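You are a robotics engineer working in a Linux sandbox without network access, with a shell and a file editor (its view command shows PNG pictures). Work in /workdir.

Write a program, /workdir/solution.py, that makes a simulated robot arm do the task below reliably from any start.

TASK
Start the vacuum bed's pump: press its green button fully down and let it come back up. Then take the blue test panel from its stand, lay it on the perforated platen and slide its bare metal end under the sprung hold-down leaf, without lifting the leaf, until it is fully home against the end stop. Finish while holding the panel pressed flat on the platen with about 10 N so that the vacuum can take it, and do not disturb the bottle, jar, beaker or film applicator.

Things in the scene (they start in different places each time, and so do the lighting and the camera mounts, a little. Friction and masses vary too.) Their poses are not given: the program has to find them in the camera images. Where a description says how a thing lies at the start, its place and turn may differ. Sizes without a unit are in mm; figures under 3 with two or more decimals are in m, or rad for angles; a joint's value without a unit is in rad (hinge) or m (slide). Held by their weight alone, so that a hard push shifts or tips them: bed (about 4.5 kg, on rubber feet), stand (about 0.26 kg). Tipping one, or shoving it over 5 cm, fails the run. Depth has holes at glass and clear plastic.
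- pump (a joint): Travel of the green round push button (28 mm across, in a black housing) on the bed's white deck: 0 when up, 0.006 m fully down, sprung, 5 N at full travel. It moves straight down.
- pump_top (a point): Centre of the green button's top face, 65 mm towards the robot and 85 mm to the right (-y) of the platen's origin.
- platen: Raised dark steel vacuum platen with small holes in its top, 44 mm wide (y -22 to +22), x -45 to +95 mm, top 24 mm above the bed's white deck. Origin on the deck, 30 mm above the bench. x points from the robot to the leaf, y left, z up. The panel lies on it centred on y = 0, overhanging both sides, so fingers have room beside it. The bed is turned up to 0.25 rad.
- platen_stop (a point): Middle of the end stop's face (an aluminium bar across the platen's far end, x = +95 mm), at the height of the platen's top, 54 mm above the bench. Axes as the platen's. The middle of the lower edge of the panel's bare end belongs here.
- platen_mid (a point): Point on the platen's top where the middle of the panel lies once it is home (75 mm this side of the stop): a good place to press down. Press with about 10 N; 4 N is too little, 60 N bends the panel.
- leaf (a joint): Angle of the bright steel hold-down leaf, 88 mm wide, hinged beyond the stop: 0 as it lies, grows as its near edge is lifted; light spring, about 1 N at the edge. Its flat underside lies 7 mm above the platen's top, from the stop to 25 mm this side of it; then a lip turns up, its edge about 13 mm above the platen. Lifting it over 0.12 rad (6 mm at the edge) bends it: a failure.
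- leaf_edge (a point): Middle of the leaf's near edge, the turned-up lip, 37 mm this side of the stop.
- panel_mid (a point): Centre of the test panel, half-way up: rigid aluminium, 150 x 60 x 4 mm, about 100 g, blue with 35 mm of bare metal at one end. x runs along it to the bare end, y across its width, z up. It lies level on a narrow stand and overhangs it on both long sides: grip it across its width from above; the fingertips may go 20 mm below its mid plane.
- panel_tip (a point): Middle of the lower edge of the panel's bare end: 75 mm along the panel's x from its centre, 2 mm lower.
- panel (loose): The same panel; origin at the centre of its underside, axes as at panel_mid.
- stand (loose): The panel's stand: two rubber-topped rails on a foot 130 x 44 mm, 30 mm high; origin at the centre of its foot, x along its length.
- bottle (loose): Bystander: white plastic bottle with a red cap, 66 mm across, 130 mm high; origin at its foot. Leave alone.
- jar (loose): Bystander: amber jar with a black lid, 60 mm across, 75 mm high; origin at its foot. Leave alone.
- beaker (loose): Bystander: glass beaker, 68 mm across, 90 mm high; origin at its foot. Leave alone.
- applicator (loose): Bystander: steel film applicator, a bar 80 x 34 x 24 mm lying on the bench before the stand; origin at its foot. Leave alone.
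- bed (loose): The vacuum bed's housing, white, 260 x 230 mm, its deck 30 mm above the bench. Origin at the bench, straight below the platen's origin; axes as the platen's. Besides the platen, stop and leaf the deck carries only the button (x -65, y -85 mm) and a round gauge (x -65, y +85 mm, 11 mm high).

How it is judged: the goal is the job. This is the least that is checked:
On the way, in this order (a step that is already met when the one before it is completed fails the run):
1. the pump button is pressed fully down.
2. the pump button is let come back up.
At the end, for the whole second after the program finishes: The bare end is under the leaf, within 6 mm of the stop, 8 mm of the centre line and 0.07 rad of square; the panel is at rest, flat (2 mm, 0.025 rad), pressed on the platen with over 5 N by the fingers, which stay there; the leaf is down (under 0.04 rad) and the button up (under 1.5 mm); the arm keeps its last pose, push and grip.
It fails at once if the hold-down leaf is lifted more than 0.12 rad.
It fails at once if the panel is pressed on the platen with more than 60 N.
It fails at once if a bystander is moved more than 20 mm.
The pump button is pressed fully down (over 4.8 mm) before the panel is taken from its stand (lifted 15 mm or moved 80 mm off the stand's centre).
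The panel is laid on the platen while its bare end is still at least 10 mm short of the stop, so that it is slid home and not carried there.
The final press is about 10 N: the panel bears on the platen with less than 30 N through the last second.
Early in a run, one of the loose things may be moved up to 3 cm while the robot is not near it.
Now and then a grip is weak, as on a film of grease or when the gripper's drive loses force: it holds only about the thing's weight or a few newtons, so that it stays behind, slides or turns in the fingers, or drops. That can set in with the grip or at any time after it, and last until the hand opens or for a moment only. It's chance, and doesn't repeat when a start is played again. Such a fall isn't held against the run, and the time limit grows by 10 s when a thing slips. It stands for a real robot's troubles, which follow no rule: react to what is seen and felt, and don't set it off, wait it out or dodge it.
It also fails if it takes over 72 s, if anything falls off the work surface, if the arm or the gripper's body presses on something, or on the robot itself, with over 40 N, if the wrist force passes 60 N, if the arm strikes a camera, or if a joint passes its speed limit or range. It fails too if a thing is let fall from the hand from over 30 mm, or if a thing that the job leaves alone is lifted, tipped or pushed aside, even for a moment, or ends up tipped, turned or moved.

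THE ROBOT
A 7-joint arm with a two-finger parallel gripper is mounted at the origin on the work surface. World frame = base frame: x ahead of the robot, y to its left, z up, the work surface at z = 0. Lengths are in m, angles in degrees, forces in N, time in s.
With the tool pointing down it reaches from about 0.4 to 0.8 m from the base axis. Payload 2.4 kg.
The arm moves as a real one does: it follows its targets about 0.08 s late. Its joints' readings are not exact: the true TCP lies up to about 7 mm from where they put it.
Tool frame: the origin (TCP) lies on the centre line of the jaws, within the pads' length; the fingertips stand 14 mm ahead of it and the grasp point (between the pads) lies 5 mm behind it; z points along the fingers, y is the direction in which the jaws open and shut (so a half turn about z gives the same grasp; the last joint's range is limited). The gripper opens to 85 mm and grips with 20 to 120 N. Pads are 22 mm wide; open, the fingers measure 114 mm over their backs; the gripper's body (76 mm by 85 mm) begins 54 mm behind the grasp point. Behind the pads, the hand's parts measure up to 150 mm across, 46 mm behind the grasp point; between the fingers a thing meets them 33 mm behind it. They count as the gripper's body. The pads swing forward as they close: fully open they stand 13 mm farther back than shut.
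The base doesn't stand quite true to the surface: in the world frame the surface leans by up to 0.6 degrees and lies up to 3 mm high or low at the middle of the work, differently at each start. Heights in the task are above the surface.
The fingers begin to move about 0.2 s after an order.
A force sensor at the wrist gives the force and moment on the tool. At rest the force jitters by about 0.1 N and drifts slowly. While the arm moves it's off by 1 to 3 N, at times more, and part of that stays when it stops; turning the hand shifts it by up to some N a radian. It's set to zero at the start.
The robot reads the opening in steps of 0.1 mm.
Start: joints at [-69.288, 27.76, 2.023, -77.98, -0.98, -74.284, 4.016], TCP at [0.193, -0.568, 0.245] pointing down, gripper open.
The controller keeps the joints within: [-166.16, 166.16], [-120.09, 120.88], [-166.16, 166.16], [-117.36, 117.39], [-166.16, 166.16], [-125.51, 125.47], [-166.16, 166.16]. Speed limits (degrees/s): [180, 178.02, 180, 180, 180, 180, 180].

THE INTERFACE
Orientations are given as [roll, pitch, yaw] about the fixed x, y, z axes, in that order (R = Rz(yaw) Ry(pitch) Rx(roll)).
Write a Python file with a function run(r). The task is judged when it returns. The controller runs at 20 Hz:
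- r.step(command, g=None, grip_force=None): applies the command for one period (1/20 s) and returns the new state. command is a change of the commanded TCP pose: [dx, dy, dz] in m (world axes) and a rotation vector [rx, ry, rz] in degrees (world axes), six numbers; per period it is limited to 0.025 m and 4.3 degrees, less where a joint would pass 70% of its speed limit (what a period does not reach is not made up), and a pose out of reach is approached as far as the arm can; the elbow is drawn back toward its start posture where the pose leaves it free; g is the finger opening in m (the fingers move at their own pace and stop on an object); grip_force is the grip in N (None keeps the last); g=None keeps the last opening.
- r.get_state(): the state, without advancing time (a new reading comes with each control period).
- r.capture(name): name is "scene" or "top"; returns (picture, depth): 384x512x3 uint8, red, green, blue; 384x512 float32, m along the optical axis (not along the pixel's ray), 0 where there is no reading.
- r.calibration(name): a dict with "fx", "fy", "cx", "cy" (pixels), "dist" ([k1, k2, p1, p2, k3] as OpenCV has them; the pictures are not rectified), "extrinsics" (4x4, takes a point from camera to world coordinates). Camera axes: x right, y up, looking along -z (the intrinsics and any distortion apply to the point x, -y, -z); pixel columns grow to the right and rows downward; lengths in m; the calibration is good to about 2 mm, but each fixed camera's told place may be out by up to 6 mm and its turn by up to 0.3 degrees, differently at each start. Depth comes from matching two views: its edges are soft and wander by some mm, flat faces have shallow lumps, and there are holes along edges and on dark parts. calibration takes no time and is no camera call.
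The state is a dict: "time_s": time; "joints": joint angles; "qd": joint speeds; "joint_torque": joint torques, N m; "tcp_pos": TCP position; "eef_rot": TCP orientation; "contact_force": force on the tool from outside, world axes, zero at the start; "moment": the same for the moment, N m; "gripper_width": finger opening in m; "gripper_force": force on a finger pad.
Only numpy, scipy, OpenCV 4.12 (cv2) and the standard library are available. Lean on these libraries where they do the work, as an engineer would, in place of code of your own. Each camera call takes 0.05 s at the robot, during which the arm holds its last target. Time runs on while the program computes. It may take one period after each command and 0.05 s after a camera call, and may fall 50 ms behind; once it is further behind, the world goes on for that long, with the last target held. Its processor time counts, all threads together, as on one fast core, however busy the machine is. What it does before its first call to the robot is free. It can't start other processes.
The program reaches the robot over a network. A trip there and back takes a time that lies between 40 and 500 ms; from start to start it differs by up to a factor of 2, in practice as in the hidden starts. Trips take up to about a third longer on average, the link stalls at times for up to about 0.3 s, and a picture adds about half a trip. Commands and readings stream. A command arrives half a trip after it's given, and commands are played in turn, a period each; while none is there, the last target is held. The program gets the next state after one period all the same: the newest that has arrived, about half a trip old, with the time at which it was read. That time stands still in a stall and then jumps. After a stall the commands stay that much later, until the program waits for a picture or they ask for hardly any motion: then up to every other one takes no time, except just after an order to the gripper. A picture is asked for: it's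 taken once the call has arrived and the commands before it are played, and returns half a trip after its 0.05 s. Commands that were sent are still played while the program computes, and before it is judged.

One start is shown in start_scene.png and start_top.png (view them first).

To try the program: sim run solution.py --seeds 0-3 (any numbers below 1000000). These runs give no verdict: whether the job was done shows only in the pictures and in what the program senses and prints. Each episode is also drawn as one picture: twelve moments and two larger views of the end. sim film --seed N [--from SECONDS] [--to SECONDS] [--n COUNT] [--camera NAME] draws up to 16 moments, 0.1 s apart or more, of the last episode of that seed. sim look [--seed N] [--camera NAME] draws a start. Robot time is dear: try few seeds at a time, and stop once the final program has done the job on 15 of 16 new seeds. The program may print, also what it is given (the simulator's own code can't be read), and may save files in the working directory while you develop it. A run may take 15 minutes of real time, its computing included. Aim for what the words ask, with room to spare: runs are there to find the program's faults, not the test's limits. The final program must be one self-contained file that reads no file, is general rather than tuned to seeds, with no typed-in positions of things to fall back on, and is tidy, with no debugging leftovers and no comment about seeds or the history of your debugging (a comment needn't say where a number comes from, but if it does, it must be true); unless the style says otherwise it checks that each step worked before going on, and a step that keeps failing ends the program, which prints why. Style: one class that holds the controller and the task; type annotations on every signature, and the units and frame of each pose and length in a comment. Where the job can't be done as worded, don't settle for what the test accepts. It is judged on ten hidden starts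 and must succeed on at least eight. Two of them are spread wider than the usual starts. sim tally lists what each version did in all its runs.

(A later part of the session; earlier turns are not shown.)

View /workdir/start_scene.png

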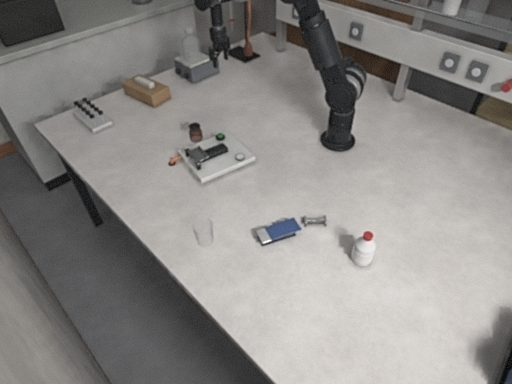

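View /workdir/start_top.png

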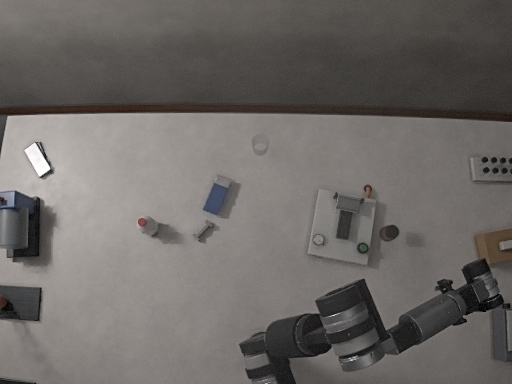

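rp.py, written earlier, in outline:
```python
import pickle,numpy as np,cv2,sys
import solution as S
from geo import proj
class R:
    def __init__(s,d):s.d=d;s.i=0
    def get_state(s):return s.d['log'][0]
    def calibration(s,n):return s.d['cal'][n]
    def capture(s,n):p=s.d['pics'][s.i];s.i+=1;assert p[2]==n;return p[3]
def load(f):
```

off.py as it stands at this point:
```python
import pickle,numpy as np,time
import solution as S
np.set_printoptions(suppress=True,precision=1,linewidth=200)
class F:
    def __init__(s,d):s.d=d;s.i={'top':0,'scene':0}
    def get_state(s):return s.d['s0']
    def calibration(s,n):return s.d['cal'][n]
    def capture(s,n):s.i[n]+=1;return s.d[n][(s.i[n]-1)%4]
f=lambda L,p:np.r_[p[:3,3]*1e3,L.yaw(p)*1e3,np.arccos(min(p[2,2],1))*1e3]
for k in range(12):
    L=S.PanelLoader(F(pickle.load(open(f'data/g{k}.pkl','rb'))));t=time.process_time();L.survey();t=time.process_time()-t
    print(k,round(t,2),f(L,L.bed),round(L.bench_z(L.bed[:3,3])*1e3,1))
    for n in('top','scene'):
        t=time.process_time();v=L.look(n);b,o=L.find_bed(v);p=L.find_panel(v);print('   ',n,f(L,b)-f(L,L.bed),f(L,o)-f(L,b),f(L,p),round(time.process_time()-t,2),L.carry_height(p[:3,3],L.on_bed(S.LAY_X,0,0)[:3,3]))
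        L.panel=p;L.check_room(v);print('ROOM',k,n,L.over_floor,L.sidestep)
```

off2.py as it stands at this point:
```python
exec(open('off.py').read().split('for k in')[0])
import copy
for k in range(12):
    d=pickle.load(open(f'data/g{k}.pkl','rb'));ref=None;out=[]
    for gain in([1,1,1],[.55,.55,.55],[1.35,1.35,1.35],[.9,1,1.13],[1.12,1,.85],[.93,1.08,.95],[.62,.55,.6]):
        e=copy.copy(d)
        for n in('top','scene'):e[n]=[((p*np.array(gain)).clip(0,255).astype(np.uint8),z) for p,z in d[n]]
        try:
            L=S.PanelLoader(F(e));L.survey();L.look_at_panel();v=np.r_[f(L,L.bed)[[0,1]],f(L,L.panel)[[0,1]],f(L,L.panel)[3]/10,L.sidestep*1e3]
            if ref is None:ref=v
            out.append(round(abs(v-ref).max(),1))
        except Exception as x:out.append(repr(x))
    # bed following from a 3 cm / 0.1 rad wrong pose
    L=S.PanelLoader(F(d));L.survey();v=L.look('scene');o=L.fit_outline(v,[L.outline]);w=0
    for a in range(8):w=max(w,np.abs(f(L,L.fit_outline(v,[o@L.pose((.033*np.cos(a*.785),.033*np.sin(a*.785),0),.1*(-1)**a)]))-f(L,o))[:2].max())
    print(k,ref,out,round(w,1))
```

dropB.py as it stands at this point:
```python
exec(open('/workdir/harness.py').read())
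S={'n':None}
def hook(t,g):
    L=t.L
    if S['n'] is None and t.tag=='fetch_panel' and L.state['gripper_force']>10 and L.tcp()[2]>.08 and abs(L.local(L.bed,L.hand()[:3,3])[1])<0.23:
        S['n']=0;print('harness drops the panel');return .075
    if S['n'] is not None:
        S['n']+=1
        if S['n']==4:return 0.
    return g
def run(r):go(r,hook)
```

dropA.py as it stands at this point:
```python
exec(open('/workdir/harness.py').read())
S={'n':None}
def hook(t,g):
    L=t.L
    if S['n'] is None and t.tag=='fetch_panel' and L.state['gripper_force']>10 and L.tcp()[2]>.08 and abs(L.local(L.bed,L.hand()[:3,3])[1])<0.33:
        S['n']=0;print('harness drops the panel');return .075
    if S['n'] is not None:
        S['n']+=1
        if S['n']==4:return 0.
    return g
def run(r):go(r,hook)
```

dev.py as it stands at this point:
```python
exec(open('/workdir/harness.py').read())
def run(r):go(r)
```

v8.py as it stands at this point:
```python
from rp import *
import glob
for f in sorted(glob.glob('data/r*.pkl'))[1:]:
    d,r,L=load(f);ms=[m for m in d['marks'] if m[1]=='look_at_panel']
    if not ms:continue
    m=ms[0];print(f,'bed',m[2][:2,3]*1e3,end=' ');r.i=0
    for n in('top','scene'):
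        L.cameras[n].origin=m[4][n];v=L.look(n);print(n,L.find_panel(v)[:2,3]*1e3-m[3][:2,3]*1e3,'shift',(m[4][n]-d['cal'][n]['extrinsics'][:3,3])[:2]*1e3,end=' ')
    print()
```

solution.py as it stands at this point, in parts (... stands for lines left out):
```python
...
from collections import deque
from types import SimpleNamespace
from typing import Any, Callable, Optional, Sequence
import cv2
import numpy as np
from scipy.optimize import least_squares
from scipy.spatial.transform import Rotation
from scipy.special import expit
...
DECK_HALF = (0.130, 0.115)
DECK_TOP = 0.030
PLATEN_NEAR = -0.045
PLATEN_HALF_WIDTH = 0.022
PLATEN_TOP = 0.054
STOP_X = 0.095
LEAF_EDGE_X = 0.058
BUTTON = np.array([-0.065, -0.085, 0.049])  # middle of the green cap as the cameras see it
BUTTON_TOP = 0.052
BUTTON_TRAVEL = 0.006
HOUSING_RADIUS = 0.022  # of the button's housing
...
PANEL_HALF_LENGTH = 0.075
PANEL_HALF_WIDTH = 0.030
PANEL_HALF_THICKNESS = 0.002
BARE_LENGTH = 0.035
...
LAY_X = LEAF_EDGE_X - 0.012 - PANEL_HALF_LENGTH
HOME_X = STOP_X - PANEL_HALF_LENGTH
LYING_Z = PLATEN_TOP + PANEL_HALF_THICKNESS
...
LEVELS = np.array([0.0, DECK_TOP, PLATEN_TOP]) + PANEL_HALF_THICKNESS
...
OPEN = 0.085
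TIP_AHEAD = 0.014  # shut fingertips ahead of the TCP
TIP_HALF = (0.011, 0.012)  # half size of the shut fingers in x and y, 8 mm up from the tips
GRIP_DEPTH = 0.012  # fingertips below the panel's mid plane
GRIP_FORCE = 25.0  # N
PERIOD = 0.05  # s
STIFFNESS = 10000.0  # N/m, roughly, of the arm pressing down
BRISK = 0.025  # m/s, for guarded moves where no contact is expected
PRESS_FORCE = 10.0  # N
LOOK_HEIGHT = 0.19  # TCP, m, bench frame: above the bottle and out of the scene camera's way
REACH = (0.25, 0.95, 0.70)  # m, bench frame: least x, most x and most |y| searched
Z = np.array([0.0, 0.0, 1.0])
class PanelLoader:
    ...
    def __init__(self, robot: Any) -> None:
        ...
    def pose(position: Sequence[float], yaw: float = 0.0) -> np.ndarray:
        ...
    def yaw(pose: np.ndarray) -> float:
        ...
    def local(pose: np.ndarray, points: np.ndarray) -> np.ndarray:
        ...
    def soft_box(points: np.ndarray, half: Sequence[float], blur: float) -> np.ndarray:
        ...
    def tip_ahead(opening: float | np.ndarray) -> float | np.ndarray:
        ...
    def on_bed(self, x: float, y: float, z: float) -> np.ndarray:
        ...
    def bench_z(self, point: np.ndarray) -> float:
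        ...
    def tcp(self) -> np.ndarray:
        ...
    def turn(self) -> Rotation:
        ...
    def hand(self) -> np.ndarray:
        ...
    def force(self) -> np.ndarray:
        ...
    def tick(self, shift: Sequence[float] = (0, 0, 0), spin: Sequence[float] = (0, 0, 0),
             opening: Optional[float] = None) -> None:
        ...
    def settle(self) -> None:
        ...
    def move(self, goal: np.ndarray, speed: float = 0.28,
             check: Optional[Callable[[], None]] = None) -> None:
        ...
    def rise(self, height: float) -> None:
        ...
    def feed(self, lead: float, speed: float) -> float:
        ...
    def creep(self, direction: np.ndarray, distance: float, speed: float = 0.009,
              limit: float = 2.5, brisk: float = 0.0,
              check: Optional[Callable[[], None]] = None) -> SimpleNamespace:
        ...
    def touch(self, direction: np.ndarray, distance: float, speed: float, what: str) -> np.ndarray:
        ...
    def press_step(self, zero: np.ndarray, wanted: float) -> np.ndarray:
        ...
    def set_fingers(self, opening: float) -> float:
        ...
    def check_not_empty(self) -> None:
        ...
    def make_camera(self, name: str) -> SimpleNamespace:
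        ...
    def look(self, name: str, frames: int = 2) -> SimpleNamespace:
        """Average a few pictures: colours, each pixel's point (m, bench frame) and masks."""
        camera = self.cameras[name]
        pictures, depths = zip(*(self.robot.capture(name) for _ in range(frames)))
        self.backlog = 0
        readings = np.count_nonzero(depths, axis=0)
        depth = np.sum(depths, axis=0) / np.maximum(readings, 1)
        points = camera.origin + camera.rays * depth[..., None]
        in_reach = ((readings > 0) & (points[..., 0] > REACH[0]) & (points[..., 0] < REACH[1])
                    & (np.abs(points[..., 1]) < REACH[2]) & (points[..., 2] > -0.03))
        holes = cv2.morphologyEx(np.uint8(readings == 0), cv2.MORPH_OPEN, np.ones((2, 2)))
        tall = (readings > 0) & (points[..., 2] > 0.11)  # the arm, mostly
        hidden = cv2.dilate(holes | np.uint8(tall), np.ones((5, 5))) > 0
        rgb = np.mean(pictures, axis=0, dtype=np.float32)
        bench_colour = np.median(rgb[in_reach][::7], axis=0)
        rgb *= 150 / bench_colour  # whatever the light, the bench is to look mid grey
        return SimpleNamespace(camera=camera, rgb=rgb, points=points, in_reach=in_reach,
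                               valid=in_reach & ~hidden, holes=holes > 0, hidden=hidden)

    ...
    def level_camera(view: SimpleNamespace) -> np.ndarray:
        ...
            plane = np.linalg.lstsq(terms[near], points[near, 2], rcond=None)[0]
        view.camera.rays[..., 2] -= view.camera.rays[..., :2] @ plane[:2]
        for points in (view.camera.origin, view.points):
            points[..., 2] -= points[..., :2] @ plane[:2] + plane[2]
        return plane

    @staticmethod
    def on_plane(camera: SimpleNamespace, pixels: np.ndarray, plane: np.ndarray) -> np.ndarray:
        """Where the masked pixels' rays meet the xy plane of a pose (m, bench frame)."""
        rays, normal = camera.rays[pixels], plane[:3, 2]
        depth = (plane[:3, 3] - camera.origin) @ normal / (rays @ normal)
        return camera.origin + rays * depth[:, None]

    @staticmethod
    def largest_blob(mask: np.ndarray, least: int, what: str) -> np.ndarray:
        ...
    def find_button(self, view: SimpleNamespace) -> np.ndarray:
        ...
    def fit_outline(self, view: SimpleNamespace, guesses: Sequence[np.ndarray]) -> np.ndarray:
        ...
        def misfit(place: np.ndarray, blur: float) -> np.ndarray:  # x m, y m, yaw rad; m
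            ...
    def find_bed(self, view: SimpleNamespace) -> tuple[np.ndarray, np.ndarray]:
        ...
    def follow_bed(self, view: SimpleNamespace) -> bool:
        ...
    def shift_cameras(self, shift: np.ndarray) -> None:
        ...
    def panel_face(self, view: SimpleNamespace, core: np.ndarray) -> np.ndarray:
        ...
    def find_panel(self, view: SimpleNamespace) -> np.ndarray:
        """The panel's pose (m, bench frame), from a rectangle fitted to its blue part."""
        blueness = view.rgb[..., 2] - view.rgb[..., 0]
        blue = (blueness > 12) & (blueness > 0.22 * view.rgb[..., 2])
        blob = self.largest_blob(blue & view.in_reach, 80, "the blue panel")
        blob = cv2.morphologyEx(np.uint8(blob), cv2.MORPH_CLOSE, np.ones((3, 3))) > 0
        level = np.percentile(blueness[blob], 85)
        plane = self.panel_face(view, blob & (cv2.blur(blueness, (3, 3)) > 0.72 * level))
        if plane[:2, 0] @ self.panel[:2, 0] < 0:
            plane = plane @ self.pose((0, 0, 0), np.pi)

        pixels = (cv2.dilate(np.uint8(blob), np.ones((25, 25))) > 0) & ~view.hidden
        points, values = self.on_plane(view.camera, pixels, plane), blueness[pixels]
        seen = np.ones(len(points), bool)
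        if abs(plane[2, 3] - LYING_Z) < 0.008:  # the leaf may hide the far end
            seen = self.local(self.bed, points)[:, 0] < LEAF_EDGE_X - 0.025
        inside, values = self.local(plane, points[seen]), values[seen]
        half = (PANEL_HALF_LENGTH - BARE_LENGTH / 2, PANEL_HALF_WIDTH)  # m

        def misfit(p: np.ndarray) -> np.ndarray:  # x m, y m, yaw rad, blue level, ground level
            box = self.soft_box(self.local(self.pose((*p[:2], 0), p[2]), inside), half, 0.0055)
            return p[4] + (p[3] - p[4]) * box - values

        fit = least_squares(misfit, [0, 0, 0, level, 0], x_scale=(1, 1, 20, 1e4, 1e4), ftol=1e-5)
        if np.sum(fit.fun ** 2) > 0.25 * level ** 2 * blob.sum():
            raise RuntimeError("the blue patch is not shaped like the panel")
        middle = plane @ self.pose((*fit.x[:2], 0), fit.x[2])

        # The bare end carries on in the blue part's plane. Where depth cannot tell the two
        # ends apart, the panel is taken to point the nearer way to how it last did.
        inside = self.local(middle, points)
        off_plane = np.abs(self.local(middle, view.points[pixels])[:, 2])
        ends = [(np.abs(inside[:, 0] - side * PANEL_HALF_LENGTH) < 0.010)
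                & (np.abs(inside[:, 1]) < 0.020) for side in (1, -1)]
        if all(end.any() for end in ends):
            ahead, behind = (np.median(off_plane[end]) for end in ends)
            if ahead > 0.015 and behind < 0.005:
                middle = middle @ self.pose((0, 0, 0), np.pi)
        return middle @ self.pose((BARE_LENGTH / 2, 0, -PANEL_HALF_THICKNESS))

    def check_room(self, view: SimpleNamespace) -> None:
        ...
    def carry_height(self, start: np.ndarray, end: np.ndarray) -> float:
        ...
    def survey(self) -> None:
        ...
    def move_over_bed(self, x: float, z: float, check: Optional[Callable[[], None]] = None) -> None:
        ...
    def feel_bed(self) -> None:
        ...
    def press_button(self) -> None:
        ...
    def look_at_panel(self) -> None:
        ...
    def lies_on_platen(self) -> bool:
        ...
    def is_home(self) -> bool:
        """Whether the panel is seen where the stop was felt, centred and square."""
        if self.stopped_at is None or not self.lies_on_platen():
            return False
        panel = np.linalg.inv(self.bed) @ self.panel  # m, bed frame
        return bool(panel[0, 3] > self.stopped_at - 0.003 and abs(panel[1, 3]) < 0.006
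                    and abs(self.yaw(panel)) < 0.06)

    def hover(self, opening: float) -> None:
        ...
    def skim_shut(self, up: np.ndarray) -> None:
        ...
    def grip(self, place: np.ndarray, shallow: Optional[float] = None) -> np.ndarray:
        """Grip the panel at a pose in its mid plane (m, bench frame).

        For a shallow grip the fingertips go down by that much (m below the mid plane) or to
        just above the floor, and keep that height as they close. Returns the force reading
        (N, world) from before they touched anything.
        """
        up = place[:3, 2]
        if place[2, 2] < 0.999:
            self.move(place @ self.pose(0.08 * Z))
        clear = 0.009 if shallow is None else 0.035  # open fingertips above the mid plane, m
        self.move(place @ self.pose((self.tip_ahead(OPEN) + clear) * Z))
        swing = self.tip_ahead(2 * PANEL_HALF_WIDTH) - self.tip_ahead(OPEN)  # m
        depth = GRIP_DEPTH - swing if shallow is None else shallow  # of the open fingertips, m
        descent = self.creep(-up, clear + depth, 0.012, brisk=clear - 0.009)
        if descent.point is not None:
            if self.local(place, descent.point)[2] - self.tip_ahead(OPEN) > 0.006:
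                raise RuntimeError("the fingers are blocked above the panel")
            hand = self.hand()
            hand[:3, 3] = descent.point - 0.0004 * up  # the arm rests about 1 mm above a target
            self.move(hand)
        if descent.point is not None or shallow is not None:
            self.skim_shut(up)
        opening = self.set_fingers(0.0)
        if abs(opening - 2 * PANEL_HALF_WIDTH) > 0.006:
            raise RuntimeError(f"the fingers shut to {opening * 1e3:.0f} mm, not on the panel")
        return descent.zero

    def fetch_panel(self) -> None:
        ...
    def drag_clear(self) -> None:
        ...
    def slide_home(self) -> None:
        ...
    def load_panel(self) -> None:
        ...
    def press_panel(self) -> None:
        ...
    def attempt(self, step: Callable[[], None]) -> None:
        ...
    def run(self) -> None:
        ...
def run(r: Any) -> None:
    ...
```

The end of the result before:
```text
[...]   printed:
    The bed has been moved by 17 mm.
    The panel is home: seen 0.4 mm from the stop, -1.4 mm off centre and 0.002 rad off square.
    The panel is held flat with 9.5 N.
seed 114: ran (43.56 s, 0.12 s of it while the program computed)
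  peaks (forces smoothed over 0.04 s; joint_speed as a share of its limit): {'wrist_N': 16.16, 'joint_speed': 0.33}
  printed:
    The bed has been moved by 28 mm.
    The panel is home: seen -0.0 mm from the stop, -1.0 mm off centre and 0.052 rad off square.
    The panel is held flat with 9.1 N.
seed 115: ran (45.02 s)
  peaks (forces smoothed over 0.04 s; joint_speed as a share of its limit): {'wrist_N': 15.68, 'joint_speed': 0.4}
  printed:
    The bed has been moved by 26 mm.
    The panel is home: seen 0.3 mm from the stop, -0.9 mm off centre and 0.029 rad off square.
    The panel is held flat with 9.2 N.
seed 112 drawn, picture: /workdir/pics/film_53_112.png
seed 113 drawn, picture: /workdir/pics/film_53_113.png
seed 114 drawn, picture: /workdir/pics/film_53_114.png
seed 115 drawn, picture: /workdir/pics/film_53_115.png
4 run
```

```bash
cd /workdir; cat > dev4.py <<'E'
exec(open('/workdir/harness.py').read())
def patch(L,t):
    def press_panel():
        t.tag='check';az=np.arctan2(L.bed[1,3],L.bed[0,3]);az-=np.copysign(.8,az)
        L.move(L.pose((0,0,.19),az)@L.pose((.45,0,0)))
        for n in('top','scene'):
            v=L.look(n,4);b,o=L.find_bed(v);p=L.find_panel(v);q=np.linalg.inv(b)@p
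            print('CHECK',n,'panel/bed',q[:2,3]*1e3,'yaw %.3f'%L.yaw(q),'| bed yaw %.3f panel yaw %.3f used %.3f'%(L.yaw(b),L.yaw(p),L.yaw(L.bed)),'bed-used',L.local(L.bed,b[:3,3])[:2]*1e3)
    L.press_panel=press_panel
def run(r):go(r,patch=patch)
E
for s in 110 112 114; do sim run dev4.py --seeds $s | grep -E "^seed|CHECK|moved|outline|look_at|feel"; done
```

```text
seed 110: ran (47.09 s, 0.17 s of it while the program computed)
    The bed has been moved by 26 mm.
    [14.4] feel_bed |F|max [ 7.8  5.7 17.1] bed [ 508.4 -158.5] yaw -0.01 shift [ 24.5 -18.9] dz 4.9
    [19.2] look_at_panel |F|max [0 0 0] panel/bed [126.1 286.7  32. ] yaw -0.058 tilt 0.00 0.00 floor False side 0.000
    The bed has been moved by 4 mm.
    [21.4] look_at_panel |F|max [0 0 0] panel/bed [131.3 288.3  32. ] yaw -0.076 tilt 0.00 0.00 floor False side 0.000
    The bed has been moved by 5 mm.
    [34.0] look_at_panel |F|max [0 0 0] panel/bed [-33.   -1.6  56. ] yaw 0.007 tilt 0.00 0.00 floor False side 0.000
    [42.2] look_at_panel |F|max [0 0 0] panel/bed [20.2 -1.1 56. ] yaw 0.003 tilt 0.00 0.00 floor False side 0.000
    CHECK top panel/bed [22.   0.3] yaw -0.005 | bed yaw 0.013 panel yaw 0.009 used 0.023 bed-used [-0.5  0.2]
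    CHECK scene panel/bed [21.4  0.3] yaw 0.025 | bed yaw -0.002 panel yaw 0.023 used 0.023 bed-used [-0.4 -1.3]
    data/r20425_17671.pkl outline [0.2, 26.3, 1.1, 1.2, 3.9, 5.0, 0.6, 0.9, 1.1] cam [ 3.6 -1. ]
seed 110 drawn, picture: /workdir/pics/film_54_110.png
seed 112: ran (46.16 s, 0.1 s of it while the program computed)
    The bed has been moved by 16 mm.
    [15.9] feel_bed |F|max [ 7.2  5.2 12.1] bed [467.8 263.1] yaw -0.22 shift [-3.8 13.1] dz -2.6
    [20.6] look_at_panel |F|max [0 0 0] panel/bed [  26.5 -398.9   32. ] yaw -0.064 tilt 0.00 0.00 floor False side 0.000
    [22.2] look_at_panel |F|max [0 0 0] panel/bed [  27.8 -399.    32. ] yaw -0.059 tilt 0.00 0.00 floor False side 0.000
    [33.2] look_at_panel |F|max [0 0 0] panel/bed [-25.7  -3.8  56. ] yaw -0.009 tilt 0.00 0.00 floor False side 0.000
    [41.8] look_at_panel |F|max [0 0 0] panel/bed [22.4 -4.4 56. ] yaw -0.011 tilt 0.00 0.00 floor False side 0.000
    CHECK top panel/bed [22.2 -2.6] yaw -0.022 | bed yaw -0.217 panel yaw -0.238 used -0.225 bed-used [ 0.5 -0.5]
    CHECK scene panel/bed [19.8 -1.9] yaw 0.008 | bed yaw -0.241 panel yaw -0.233 used -0.225 bed-used [ 2.8 -2. ]
    data/r20537_19993.pkl outline [15.9, 0.3, 0.3, 0.4, 0.2, 0.4, 0.7] cam [-7.7  2.5]
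seed 112 drawn, picture: /workdir/pics/film_55_112.png
seed 114: ran (42.53 s, 0.1 s of it while the program computed)
    [12.9] feel_bed |F|max [ 6.1  5.1 16.1] bed [ 432.3 -282.3] yaw 0.10 shift [3.6 2.2] dz -0.0
    The bed has been moved by 29 mm.
    [17.5] look_at_panel |F|max [0 0 0] panel/bed [111.8 350.5  32. ] yaw -0.271 tilt 0.00 0.00 floor False side 0.000
    [19.9] look_at_panel |F|max [0 0 0] panel/bed [111.7 350.6  32. ] yaw -0.272 tilt 0.00 0.00 floor False side 0.000
    [30.3] look_at_panel |F|max [0 0 0] panel/bed [-32.8  -1.5  56. ] yaw 0.025 tilt 0.00 0.00 floor False side 0.000
    [38.2] look_at_panel |F|max [0 0 0] panel/bed [19.4 -0.9 56. ] yaw 0.050 tilt 0.00 0.00 floor False side 0.000
    CHECK top panel/bed [20.3  0.1] yaw -0.011 | bed yaw 0.105 panel yaw 0.095 used 0.111 bed-used [-0.4 -1.1]
    CHECK scene panel/bed [20.  -0.3] yaw 0.052 | bed yaw 0.111 panel yaw 0.163 used 0.111 bed-used [-0.8 -0.7]
    data/r20633_22270.pkl outline [1.0, 0.3, 29.0, 0.9, 0.5, 0.6, 1.2] cam [ 0.2 -7.1]
seed 114 drawn, picture: /workdir/pics/film_56_114.png
```

```bash
cd /workdir; cp solution.py sol_v1.py; python3 - <<'E'
s=open('solution.py').read()
a=s.index("        pixels = (cv2.dilate(np.uint8(blob), np.ones((25, 25)))");b=s.index("        fit = least_squares(misfit, [0, 0, 0, level, 0]")
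s=s[:a]+'''        left, top, width, height = cv2.boundingRect(cv2.dilate(np.uint8(blob), np.ones((21, 21))))
        window = np.s_[top:top + height, left:left + width]
        points = self.on_plane(view.camera, window, plane)
        seen = ~view.hidden[window]
        if abs(plane[2, 3] - LYING_Z) < 0.008:  # the leaf may hide the far end
            seen &= self.local(self.bed, points)[..., 0] < LEAF_EDGE_X - 0.025
        half = (PANEL_HALF_LENGTH - BARE_LENGTH / 2, PANEL_HALF_WIDTH)  # m

        def misfit(p: np.ndarray) -> np.ndarray:  # x m, y m, yaw rad, blue level, ground level
            inside = self.local(plane @ self.pose((*p[:2], 0), p[2]), points)
            box = cv2.GaussianBlur(self.soft_box(inside, half, 0.0015), (0, 0), COLOUR_BLUR)
            return (p[4] + (p[3] - p[4]) * box - blueness[window])[seen]

'''+s[b:]
def rep(a,b):
    global s
    assert s.count(a)==1,a
    s=s.replace(a,b)
rep('''        inside = self.local(middle, points)
        off_plane = np.abs(self.local(middle, view.points[pixels])[:, 2])
''','''        inside = self.local(middle, points[view.valid[window]])
        off_plane = np.abs(self.local(middle, view.points[window][view.valid[window]])[:, 2])
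''')
rep('''pixels: np.ndarray, plane: np.ndarray) -> np.ndarray:
        """Where the masked pixels' rays meet the xy plane of a pose (m, bench frame)."""''','''pixels: Any, plane: np.ndarray) -> np.ndarray:
        """Where the rays of a mask or window meet the xy plane of a pose (m, bench frame)."""''')
rep("rays * depth[:, None]","rays * depth[..., None]")
rep("REACH = (","COLOUR_BLUR = 2.0  # pixels, standard deviation of the cameras' blur of colour\nREACH = (")
rep("abs(panel[1, 3]) < 0.006","abs(panel[1, 3]) < 0.007")
open('solution.py','w').write(s)
E
cat > v9.py <<'E'
from rp import *
import glob,sol_v1,types
res={}
for f in sorted(glob.glob('data/r*.pkl'))[1:]:
    d,r,L=load(f);ms=[m for m in d['marks'] if m[1]=='look_at_panel']
    if len(ms)<4 or abs(ms[-1][3][2,3]-.056)>1e-3:continue
    out=[]
    for m in ms[-2:]:
        L.bed=m[2];L.panel=m[3];L.cameras['scene'].origin=m[4]['scene'];r.i=[i for i,p in enumerate(d['pics']) if p[0]==m[0] and p[1]=='look_at_panel' and p[2]=='scene'][0];v=L.look('scene')
        for sg in(0,1.6,2.,2.4):
            S.COLOUR_BLUR=sg;p=np.linalg.inv(L.bed)@(L.find_panel(v) if sg else sol_v1.PanelLoader.find_panel(L,v));out.append(f'{p[0,3]*1e3:5.1f} {p[1,3]*1e3:4.1f} {L.yaw(p):6.3f}')
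    print(f[5:11],int(L.bed[1,3]*1e3),'\tlay',out[0],'|',out[2],' home',' | '.join(out[4:]))
E
python3 v9.py; python3 off.py | grep -v ROOM | cut -c1-12,60-140 | grep -E "top|scene" | head -12; python3 off2.py | sed 's/np.float64//g'
```

```text
r17622 -123 	lay -30.9  0.5  0.007 | -30.9  0.3 -0.010  home  18.1  0.5  0.022 |  18.2  0.4  0.012 |  18.1  0.5  0.010 |  17.9  0.5  0.007
r17628 202 	lay -26.9 -0.3  0.003 | -27.0 -0.4 -0.003  home  19.1 -0.6  0.005 |  19.1 -0.6 -0.000 |  19.1 -0.6 -0.000 |  19.0 -0.5  0.000
r17630 108 	lay -24.5 -1.5 -0.004 | -24.6 -1.6 -0.011  home  19.7 -1.2 -0.001 |  19.8 -1.2 -0.004 |  19.7 -1.2 -0.005 |  19.6 -1.2 -0.006
r17685 -177 	lay  15.2 -1.2  0.032 |  15.2 -1.2  0.021  home  15.2 -1.3  0.030 |  15.3 -1.3  0.020 |  15.1 -1.3  0.019 |  14.8 -1.2  0.017
r17900 -177 	lay -30.0 -0.5  0.032 | -30.0 -0.8  0.012  home  16.6 -0.8  0.030 |  16.8 -0.9  0.019 |  16.7 -0.9  0.017 |  16.5 -0.8  0.015
r18026 264 	lay -26.2 -1.4 -0.007 | -26.2 -1.5 -0.013  home  22.3 -1.5 -0.001 |  22.2 -1.5 -0.005 |  22.1 -1.5 -0.006 |  21.9 -1.5 -0.006
r18136 -177 	lay -31.8 -1.2  0.021 | -31.7 -1.5  0.002  home  17.6 -1.9  0.018 |  17.8 -2.0  0.007 |  17.7 -1.9  0.005 |  17.5 -1.8  0.003
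r18346 263 	lay -26.9 -1.5 -0.006 | -27.0 -1.6 -0.012  home  22.1 -1.9 -0.004 |  22.2 -1.9 -0.008 |  22.1 -1.9 -0.008 |  21.9 -1.9 -0.008
r18562 263 	lay -28.2 -1.3 -0.002 | -28.2 -1.4 -0.007  home  21.6 -1.5  0.002 |  21.7 -1.5 -0.001 |  21.5 -1.5 -0.002 |  21.3 -1.5 -0.002
r18874 315 	lay -23.3 -1.1 -0.022 | -23.4 -1.2 -0.028  home  18.7 -1.6 -0.015 |  18.9 -1.6 -0.019 |  18.8 -1.6 -0.019 |  18.8 -1.5 -0.019
r18885 -149 	lay -33.4 -2.6  0.005 | -33.5 -2.8 -0.015  home  21.7 -3.2  0.005 |  21.7 -3.3 -0.005 |  21.6 -3.2 -0.007 |  21.5 -3.2 -0.010
r19261 -171 	lay -32.4 -1.0  0.015 | -32.4 -1.2 -0.006  home  18.1 -1.6  0.019 |  18.2 -1.7  0.006 |  18.1 -1.7  0.004 |  17.9 -1.6 -0.000
r19480 -251 	lay -31.8 -2.1  0.005 | -31.8 -2.4 -0.018  home  19.3 -1.8  0.015 |  19.3 -1.9  0.004 |  19.2 -1.9  0.002 |  19.0 -1.8 -0.000
r19580 -187 	lay -33.2 -0.3 -0.012 | -33.3 -0.5 -0.026  home  18.8  0.9  0.019 |  18.9  0.8  0.011 |  18.7  0.8  0.011 |  18.6  0.9  0.011
r19584 134 	lay -28.6 -1.8  0.003 | -28.7 -2.0 -0.004  home  21.3 -2.5 -0.020 |  21.4 -2.5 -0.025 |  21.3 -2.5 -0.024 |  21.2 -2.4 -0.023
r19610 116 	lay  21.2 -1.7 -0.003 |  21.2 -1.7 -0.009  home  21.4 -1.7 -0.004 |  21.4 -1.8 -0.008 |  21.3 -1.7 -0.010 |  21.2 -1.7 -0.011
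r20425 -157 	lay -33.0 -1.6  0.007 | -33.1 -1.8 -0.009  home  20.2 -1.1  0.003 |  20.2 -1.2 -0.006 |  20.2 -1.1 -0.007 |  20.2 -1.0 -0.007
r20537 263 	lay -25.7 -3.8 -0.009 | -25.7 -4.0 -0.017  home  22.4 -4.4 -0.011 |  22.5 -4.5 -0.016 |  22.4 -4.4 -0.016 |  22.2 -4.3 -0.015
r20633 -311 	lay -32.8 -1.5  0.025 | -32.8 -1.9 -0.005  home  19.4 -0.9  0.050 |  19.5 -1.1  0.031 |  19.5 -1.0  0.029 |  19.3 -0.9  0.026
    top [ 0. ] [ 563.4 -199.5   32.   139.9    0. ] 0.99 0.097
    scene [ 0. ] [ 562.9 -199.4   32.   133.7    0. ] 0.42 0.097
    top [-0.97.9 253.5  32.  240.1   0. ] 0.75 0.10073219374858908
    scene [-0. ] [593.7 248.5  32.  235.8   0. ] 0.39 0.10073219374858908
    top [ 0. ] [ 632.7 -122.8   32.  -342.8    0. ] 0.65 0.097
    scene [-0. ] [ 633.3 -123.6   32.  -349.8    0. ] 0.41 0.097
    top [ 0. ] [ 563.1 -219.4   32.   -11.8    0. ] 0.64 0.097
    scene [ 0. ] [ 565.5 -217.2   32.   -11.3    0. ] 0.48 0.097
    top [-0. ] [ 622.1   87.2   32.  -357.4    0. ] 0.64 0.097
    scene [-0. ] [ 619.6   86.4   32.  -355.3    0. ] 0.38 0.097
    top [ 0. ] [ 497.1  156.3   32.  -155.4    0. ] 0.66 0.097
    scene [-0. ] [ 491.9  156.4   32.  -142.8    0. ] 0.38 0.097
0 [ 562.   122.3  562.9 -199.4   13.4    0. ] [(0.0), (0.0), (0.1), (0.1), (0.1), (0.2), (0.0)] 0.0
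1 [ 424.4 -162.7  593.7  248.5   23.6    0. ] [(0.0), (0.1), (0.1), (0.1), (0.1), (0.1), (0.1)] 0.0
2 [ 537.5  192.2  633.3 -123.6  -35.     0. ] [(0.0), (0.1), (0.1), (0.0), (0.0), (0.1), (0.1)] 0.0
3 [ 553.9  220.2  565.5 -217.2   -1.1    0. ] [(0.0), (0.1), (0.0), (0.0), (0.1), (0.1), (0.1)] 0.0
4 [ 478.6 -121.6  619.6   86.4  -35.5    0. ] [(0.0), (0.0), (0.6), (0.2), (0.1), (0.0), (0.0)] 0.0
5 [ 480.8 -265.   491.9  156.4  -14.3    0. ] [(0.0), (0.0), (0.0), (0.1), (0.0), (0.0), (0.1)] 0.0
6 [ 490.7  263.   548.4 -139.4   18.4    0. ] [(0.0), (0.1), (0.1), (0.1), (0.1), (0.1), (0.2)] 0.0
7 [ 433.  -142.3  591.2  107.4   -3.9    0. ] [(0.0), (0.2), (0.1), (0.1), (0.1), (0.1), (0.1)] 0.0
8 [ 431.2  308.2  549.5 -106.8   23.4    0. ] [(0.0), (0.1), (0.1), (0.1), (0.0), (0.0), (0.1)] 0.0
9 [ 484.3 -178.4  618.8   70.   -23.     0. ] [(0.0), (0.1), (0.2), (0.0), (0.1), (0.1), (0.1)] 0.0
10 [ 499.9  137.7  487.1 -292.1  -21.5    0. ] [(0.0), (0.1), (0.3), (0.1), (0.1), (0.1), (0.1)] 0.0
11 [ 563.3  103.2  615.9 -186.   -53.8    0. ] [(0.0), (0.1), (0.6), (0.0), (0.1), (0.0), (0.0)] 0.0
```

```bash
cd /workdir; sim run dropB.py --seeds 5 | grep -v "survey"; sim run dropA.py --seeds 8 | grep -v survey
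```

```text
seed 5: ran (63.11 s, 0.1 s of it while the program computed)
  peaks (forces smoothed over 0.04 s; joint_speed as a share of its limit): {'wrist_N': 31.29, 'joint_speed': 0.26}
  printed:
    [13.5] feel_bed |F|max [ 6.8  6.8 12.7] bed [ 481.8 -261.3] yaw -0.12 shift [0.5 4. ] dz -1.4
    [17.5] press_button |F|max [ 3.8  3.4 17.2] 
    The bed has been moved by 28 mm.
    [18.4] look_at_panel |F|max [0 0 0] panel/bed [ -9.9 412.9  32. ] yaw -0.033 tilt 0.00 0.00 floor False side 0.000
    [21.2] look_at_panel |F|max [0 0 0] panel/bed [-10. 413.  32.] yaw -0.029 tilt 0.00 0.00 floor False side 0.000
    [24.6] grip |F|max [1.9 1.4 5.8] tcp/bed [ -9.7 413.1  29.3] w 59.2
    harness drops the panel
    [27.2] fetch_panel |F|max [1.9 2.1 5.8] tcp/bed [-23.2  11.8  96.5] w 0.3
    fetch_panel: the panel has slipped out of the fingers.
    [28.0] look_at_panel |F|max [0 0 0] panel/bed [ 18.8 146.3   2. ] yaw 0.014 tilt 0.00 0.00 floor True side 0.048
    [35.1] drag_clear |F|max [ 4.2  3.9 22.3] 
    [36.0] look_at_panel |F|max [0 0 0] panel/bed [ 19. 198.   2.] yaw 0.020 tilt 0.00 0.00 floor True side 0.000
    [42.4] grip |F|max [ 3.9 21.7 24.7] tcp/bed [ 19.5 206.    9. ] w 59.3
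    [46.8] fetch_panel |F|max [ 3.9 21.7 24.7] tcp/bed [-29.    0.   63.2] w 58.9
    [48.2] look_at_panel |F|max [0 0 0] panel/bed [-30.3  -0.9  56. ] yaw 0.007 tilt 0.00 0.00 floor False side 0.000
    [51.6] grip |F|max [ 0.9  1.  11.8] tcp/bed [-30.3  -0.1  52.9] w 59.2
    [54.6] slide_home |F|max [ 9.4  1.9 11.8] tcp/bed [17.4  0.5 53. ] w 59.1
    [56.0] look_at_panel |F|max [0 0 0] panel/bed [17.7 -0.2 56. ] yaw 0.011 tilt 0.00 0.00 floor False side 0.000
    The panel is home: seen 2.3 mm from the stop, -0.2 mm off centre and 0.011 rad off square.
    The panel is held flat with 10.1 N.
    [61.7] press_panel |F|max [ 3.7  2.2 13.8] tcp/bed [20.1  0.  71.9] w 0.0
    data/r20969_24114.pkl outline [1.0, 1.0, 27.7, 0.6, 1.3, 1.0, 1.2, 0.6, 1.2] cam [-3.   4.5]
seed 5 drawn, picture: /workdir/pics/film_57_5.png
1 run
seed 8: ran (59.53 s)
  peaks (forces smoothed over 0.04 s; joint_speed as a share of its limit): {'wrist_N': 20.61, 'joint_speed': 0.28}
  printed:
    The bed has been moved by 16 mm.
    [17.6] feel_bed |F|max [10.5  6.  14.5] bed [439.5 316.5] yaw 0.13 shift [9.4 7. ] dz -2.1
    [21.6] press_button |F|max [ 8.4  2.7 18.5] 
    [22.5] look_at_panel |F|max [0 0 0] panel/bed [  48.9 -427.3   32. ] yaw 0.114 tilt 0.00 0.00 floor False side 0.000
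    [24.3] look_at_panel |F|max [0 0 0] panel/bed [  47.7 -427.5   32. ] yaw 0.111 tilt 0.00 0.00 floor False side 0.000
    [28.7] grip |F|max [2.8 1.6 5. ] tcp/bed [  47.7 -428.    29.6] w 59.1
    harness drops the panel
    [31.2] fetch_panel |F|max [3.8 1.6 5. ] tcp/bed [  8.5 -64.5  97.7] w 0.2
    fetch_panel: the panel has slipped out of the fingers.
    [31.9] look_at_panel |F|max [0 0 0] panel/bed [  65.7 -233.3    2. ] yaw 0.034 tilt 0.00 0.00 floor True side 0.000
    [39.0] grip |F|max [ 2.9 10.  20.4] tcp/bed [  65.9 -231.4    8.1] w 59.1
    [43.9] fetch_panel |F|max [ 3.1 10.  20.4] tcp/bed [-28.9  -0.4  63.2] w 58.9
    [45.3] look_at_panel |F|max [0 0 0] panel/bed [-27.9  -1.   56. ] yaw -0.005 tilt 0.00 0.00 floor False side 0.000
    [48.7] grip |F|max [ 2.5  1.  13.4] tcp/bed [-27.9  -0.3  53.9] w 59.2
    [51.8] slide_home |F|max [ 7.6  1.7 13.4] tcp/bed [19.1 -0.4 53.8] w 59.1
    [53.3] look_at_panel |F|max [0 0 0] panel/bed [19.1 -1.6 56. ] yaw 0.002 tilt 0.00 0.00 floor False side 0.000
    The panel is home: seen 0.9 mm from the stop, -1.6 mm off centre and 0.002 rad off square.
    The panel is held flat with 9.3 N.
    [58.2] press_panel |F|max [2.7 1.4 9.5] tcp/bed [19.9  0.1 71.9] w 0.0
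    data/r21172_25967.pkl outline [16.1, 0.4, 0.5, 0.4, 0.3, 0.8, 0.8, 0.3] cam [-10.9   3.4]
seed 8 drawn, picture: /workdir/pics/film_58_8.png
1 run
```

```bash
cd /workdir; python3 - <<'E'
s=open('solution.py').read()
a="descent.point - 0.0004 * up  # the arm rests about 1 mm above a target"
assert s.count(a)==1
s=s.replace(a,"descent.point  # the arm rests about 1 mm above a target: just clear")
open('solution.py','w').write(s)
E
awk 'length>100' solution.py; python3 -m pyflakes solution.py 2>&1 | head; md5sum solution.py
for r in 200-203 204-207; do sim run solution.py --seeds $r | grep -v -E "drawn|printed"; done
```

```text
b5ff28efbdff83da385fedaf114c61f3  solution.py
seed 200: ran (46.69 s, 0.1 s of it while the program computed)
  peaks (forces smoothed over 0.04 s; joint_speed as a share of its limit): {'wrist_N': 20.66, 'joint_speed': 0.28}
    The bed has been moved by 28 mm.
    The panel is home: seen 2.1 mm from the stop, -2.4 mm off centre and 0.003 rad off square.
    The panel is held flat with 10.6 N.
seed 201: ran (49.71 s, 0.05 s of it while the program computed)
  peaks (forces smoothed over 0.04 s; joint_speed as a share of its limit): {'wrist_N': 22.32, 'joint_speed': 0.24}
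    The bed has been moved by 10 mm.
    The bed has been moved by 10 mm.
    The panel is home: seen 1.3 mm from the stop, -1.4 mm off centre and 0.010 rad off square.
    The panel is held flat with 9.9 N.
seed 202: ran (43.94 s)
  peaks (forces smoothed over 0.04 s; joint_speed as a share of its limit): {'wrist_N': 15.81, 'joint_speed': 0.39}
    The bed has been moved by 22 mm.
    The panel is home: seen 1.4 mm from the stop, -2.2 mm off centre and -0.007 rad off square.
    The panel is held flat with 9.4 N.
seed 203: ran (49.35 s, 0.1 s of it while the program computed)
  peaks (forces smoothed over 0.04 s; joint_speed as a share of its limit): {'wrist_N': 19.41, 'joint_speed': 0.21}
    The bed has been moved by 20 mm.
    The panel is home: seen -0.4 mm from the stop, -1.6 mm off centre and -0.006 rad off square.
    The panel is held flat with 9.4 N.
4 run
seed 204: ran (52.79 s, 0.12 s of it while the program computed)
  peaks (forces smoothed over 0.04 s; joint_speed as a share of its limit): {'wrist_N': 18.05, 'joint_speed': 0.19}
    The bed has been moved by 26 mm.
    The panel is home: seen 1.5 mm from the stop, -1.9 mm off centre and 0.003 rad off square.
    The panel is held flat with 9.4 N.
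seed 205: ran (44.93 s)
  peaks (forces smoothed over 0.04 s; joint_speed as a share of its limit): {'wrist_N': 15.05, 'joint_speed': 0.19}
    The bed has been moved by 20 mm.
    The panel is home: seen 1.7 mm from the stop, -2.8 mm off centre and -0.013 rad off square.
    The panel is held flat with 10.5 N.
seed 206: ran (46.51 s)
  peaks (forces smoothed over 0.04 s; joint_speed as a share of its limit): {'wrist_N': 18.14, 'joint_speed': 0.3}
    The bed has been moved by 20 mm.
    The panel is home: seen -1.8 mm from the stop, -1.5 mm off centre and -0.011 rad off square.
    The panel is held flat with 9.6 N.
seed 207: ran (44.18 s, 0.1 s of it while the program computed)
  peaks (forces smoothed over 0.04 s; joint_speed as a share of its limit): {'wrist_N': 20.01, 'joint_speed': 0.19}
    The bed has been moved by 17 mm.
    The panel is home: seen 0.4 mm from the stop, -0.5 mm off centre and -0.003 rad off square.
    The panel is held flat with 10.0 N.
4 run
```

```bash
cd /workdir; for r in 208-211 212-215; do sim run solution.py --seeds $r | grep -v -E "drawn|printed"; done; sim tally | tail -25; python3 - <<'E'
import cv2,glob,numpy as np
t=[]
for s in range(200,216):
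    a=cv2.imread(sorted(glob.glob(f'pics/film_*_{s}.png'))[-1]);x=np.hstack([cv2.resize(a[30:190,50:270],(330,240),interpolation=cv2.INTER_CUBIC)[:, 30:300],cv2.resize(a[735:1055,700:1140],(330,240),interpolation=cv2.INTER_AREA)[:,30:300]]);cv2.putText(x,str(s),(2,14),0,.5,(0,255,255));t.append(x)
cv2.imwrite('t.png',np.vstack([np.hstack(t[i*4:i*4+4]) for i in range(4)]))
E
```

View /workdir/t.png

```text
seed 208: ran (46.04 s)
  peaks (forces smoothed over 0.04 s; joint_speed as a share of its limit): {'wrist_N': 18.99, 'joint_speed': 0.27}
    The bed has been moved by 29 mm.
    The panel is home: seen -1.5 mm from the stop, -1.6 mm off centre and -0.009 rad off square.
    The panel is held flat with 9.7 N.
seed 209: ran (47.68 s, 0.05 s of it while the program computed)
  peaks (forces smoothed over 0.04 s; joint_speed as a share of its limit): {'wrist_N': 16.3, 'joint_speed': 0.18}
    The bed has been moved by 19 mm.
    The panel is home: seen 1.2 mm from the stop, -2.9 mm off centre and 0.007 rad off square.
    The panel is held flat with 9.4 N.
seed 210: ran (53.28 s, 0.06 s of it while the program computed)
  peaks (forces smoothed over 0.04 s; joint_speed as a share of its limit): {'wrist_N': 16.18, 'joint_speed': 0.29}
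    The bed has been moved by 21 mm.
    The panel is home: seen 1.5 mm from the stop, -2.4 mm off centre and -0.016 rad off square.
    The panel is held flat with 9.4 N.
seed 211: ran (48.05 s)
  peaks (forces smoothed over 0.04 s; joint_speed as a share of its limit): {'wrist_N': 20.38, 'joint_speed': 0.35}
    The bed has been moved by 20 mm.
    The panel is home: seen 1.9 mm from the stop, 0.6 mm off centre and 0.001 rad off square.
    The panel is held flat with 9.6 N.
4 run
seed 212: ran (47.75 s)
  peaks (forces smoothed over 0.04 s; joint_speed as a share of its limit): {'wrist_N': 18.99, 'joint_speed': 0.28}
    The bed has been moved by 20 mm.
    The panel is home: seen 2.4 mm from the stop, -1.1 mm off centre and 0.011 rad off square.
    The panel is held flat with 10.4 N.
seed 213: ran (45.45 s)
  peaks (forces smoothed over 0.04 s; joint_speed as a share of its limit): {'wrist_N': 16.03, 'joint_speed': 0.31}
    The bed has been moved by 18 mm.
    The panel is home: seen 0.0 mm from the stop, -2.7 mm off centre and -0.017 rad off square.
    The panel is held flat with 9.7 N.
seed 214: ran (44.74 s)
  peaks (forces smoothed over 0.04 s; joint_speed as a share of its limit): {'wrist_N': 23.11, 'joint_speed': 0.2}
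    The bed has been moved by 22 mm.
    The panel is home: seen 1.6 mm from the stop, -2.6 mm off centre and -0.004 rad off square.
    The panel is held flat with 10.3 N.
seed 215: ran (47.82 s, 0.19 s of it while the program computed)
  peaks (forces smoothed over 0.04 s; joint_speed as a share of its limit): {'wrist_N': 21.06, 'joint_speed': 0.21}
    The bed has been moved by 23 mm.
    The panel is home: seen 0.0 mm from the stop, -1.8 mm off centre and -0.012 rad off square.
    The panel is held flat with 10.9 N.
4 run
versions 1-3: 14 runs
version 4, dev.py: 8 runs, on seeds 0-3,5,10-12; peak wrist force 22 N, highest fall 3 mm, largest shift of a thing to be left alone 7 mm
version 5, dropA.py: 1 runs, on seeds 1; peak wrist force 39 N, highest fall 0 mm, largest shift of a thing to be left alone 5 mm
version 6, dropB.py: 1 runs, on seeds 5; peak wrist force 65 N, highest fall 0 mm, largest shift of a thing to be left alone 0 mm
version 7, dropC.py: 1 runs, on seeds 6; peak wrist force 47 N, highest fall 0 mm, largest shift of a thing to be left alone 2 mm
version 8, dropA.py: 2 runs, on seeds 1,8; peak wrist force 22 N, highest fall 64 mm, largest shift of a thing to be left alone 4 mm
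version 9, dropB.py: 5 runs, on seeds 5-6; peak wrist force 76 N, highest fall 54 mm, largest shift of a thing to be left alone 9 mm
version 10, dropC.py: 3 runs, on seeds 6-8; peak wrist force 46 N, highest fall 23 mm, largest shift of a thing to be left alone 13 mm
version 11, dev2.py: 2 runs, on seeds 5-6; peak wrist force 57 N, highest fall 45 mm, largest shift of a thing to be left alone 9 mm
version 12, dev3.py: 2 runs, on seeds 5,9; peak wrist force 19 N, highest fall 2 mm, largest shift of a thing to be left alone 10 mm
version 13, solution.py: 16 runs, on seeds 100-115; peak wrist force 26 N, highest fall 1 mm, largest shift of a thing to be left alone 3 mm
version 14, dev4.py: 3 runs, on seeds 110,112,114; peak wrist force 21 N, highest fall 0 mm, largest shift of a thing to be left alone 3 mm
version 15, solution.py as it stands: 16 runs, on seeds 200-215; peak wrist force 23 N, highest fall 0 mm, largest shift of a thing to be left alone 2 mm
```

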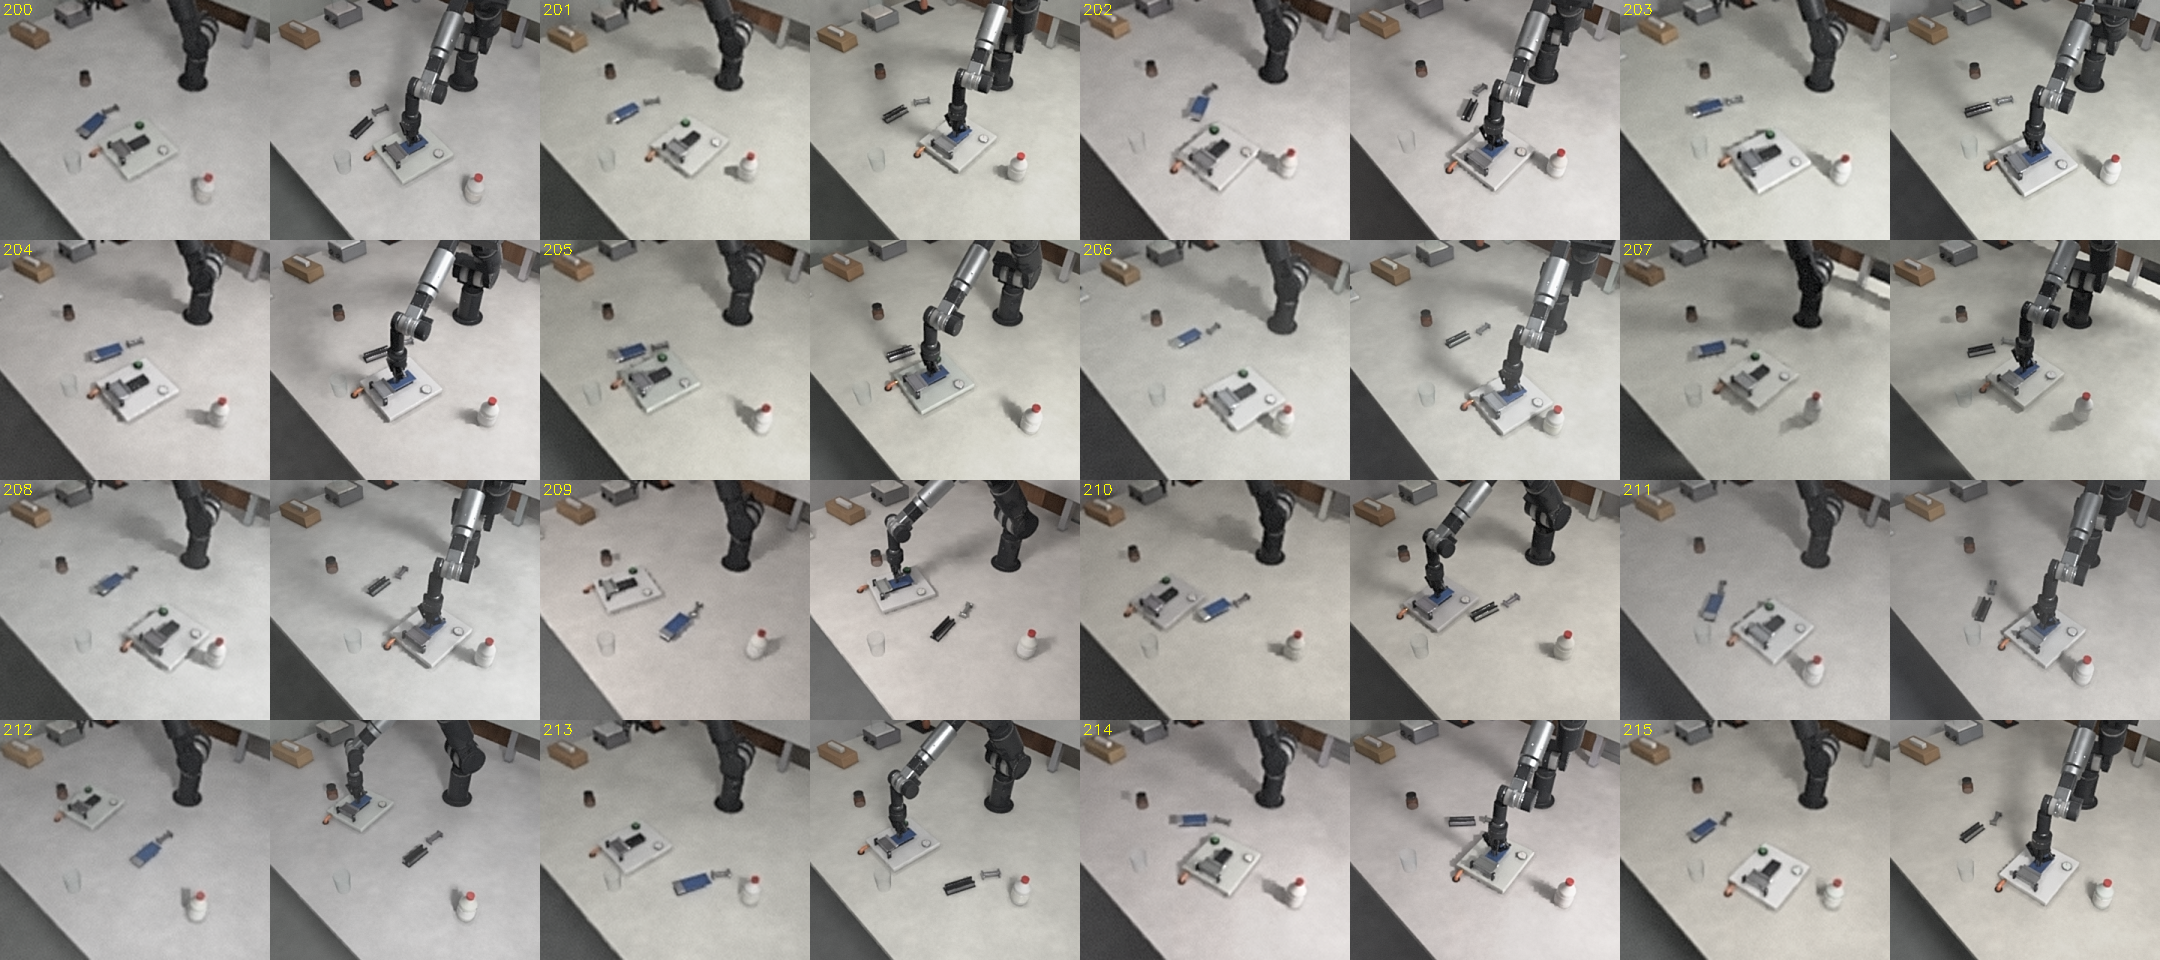

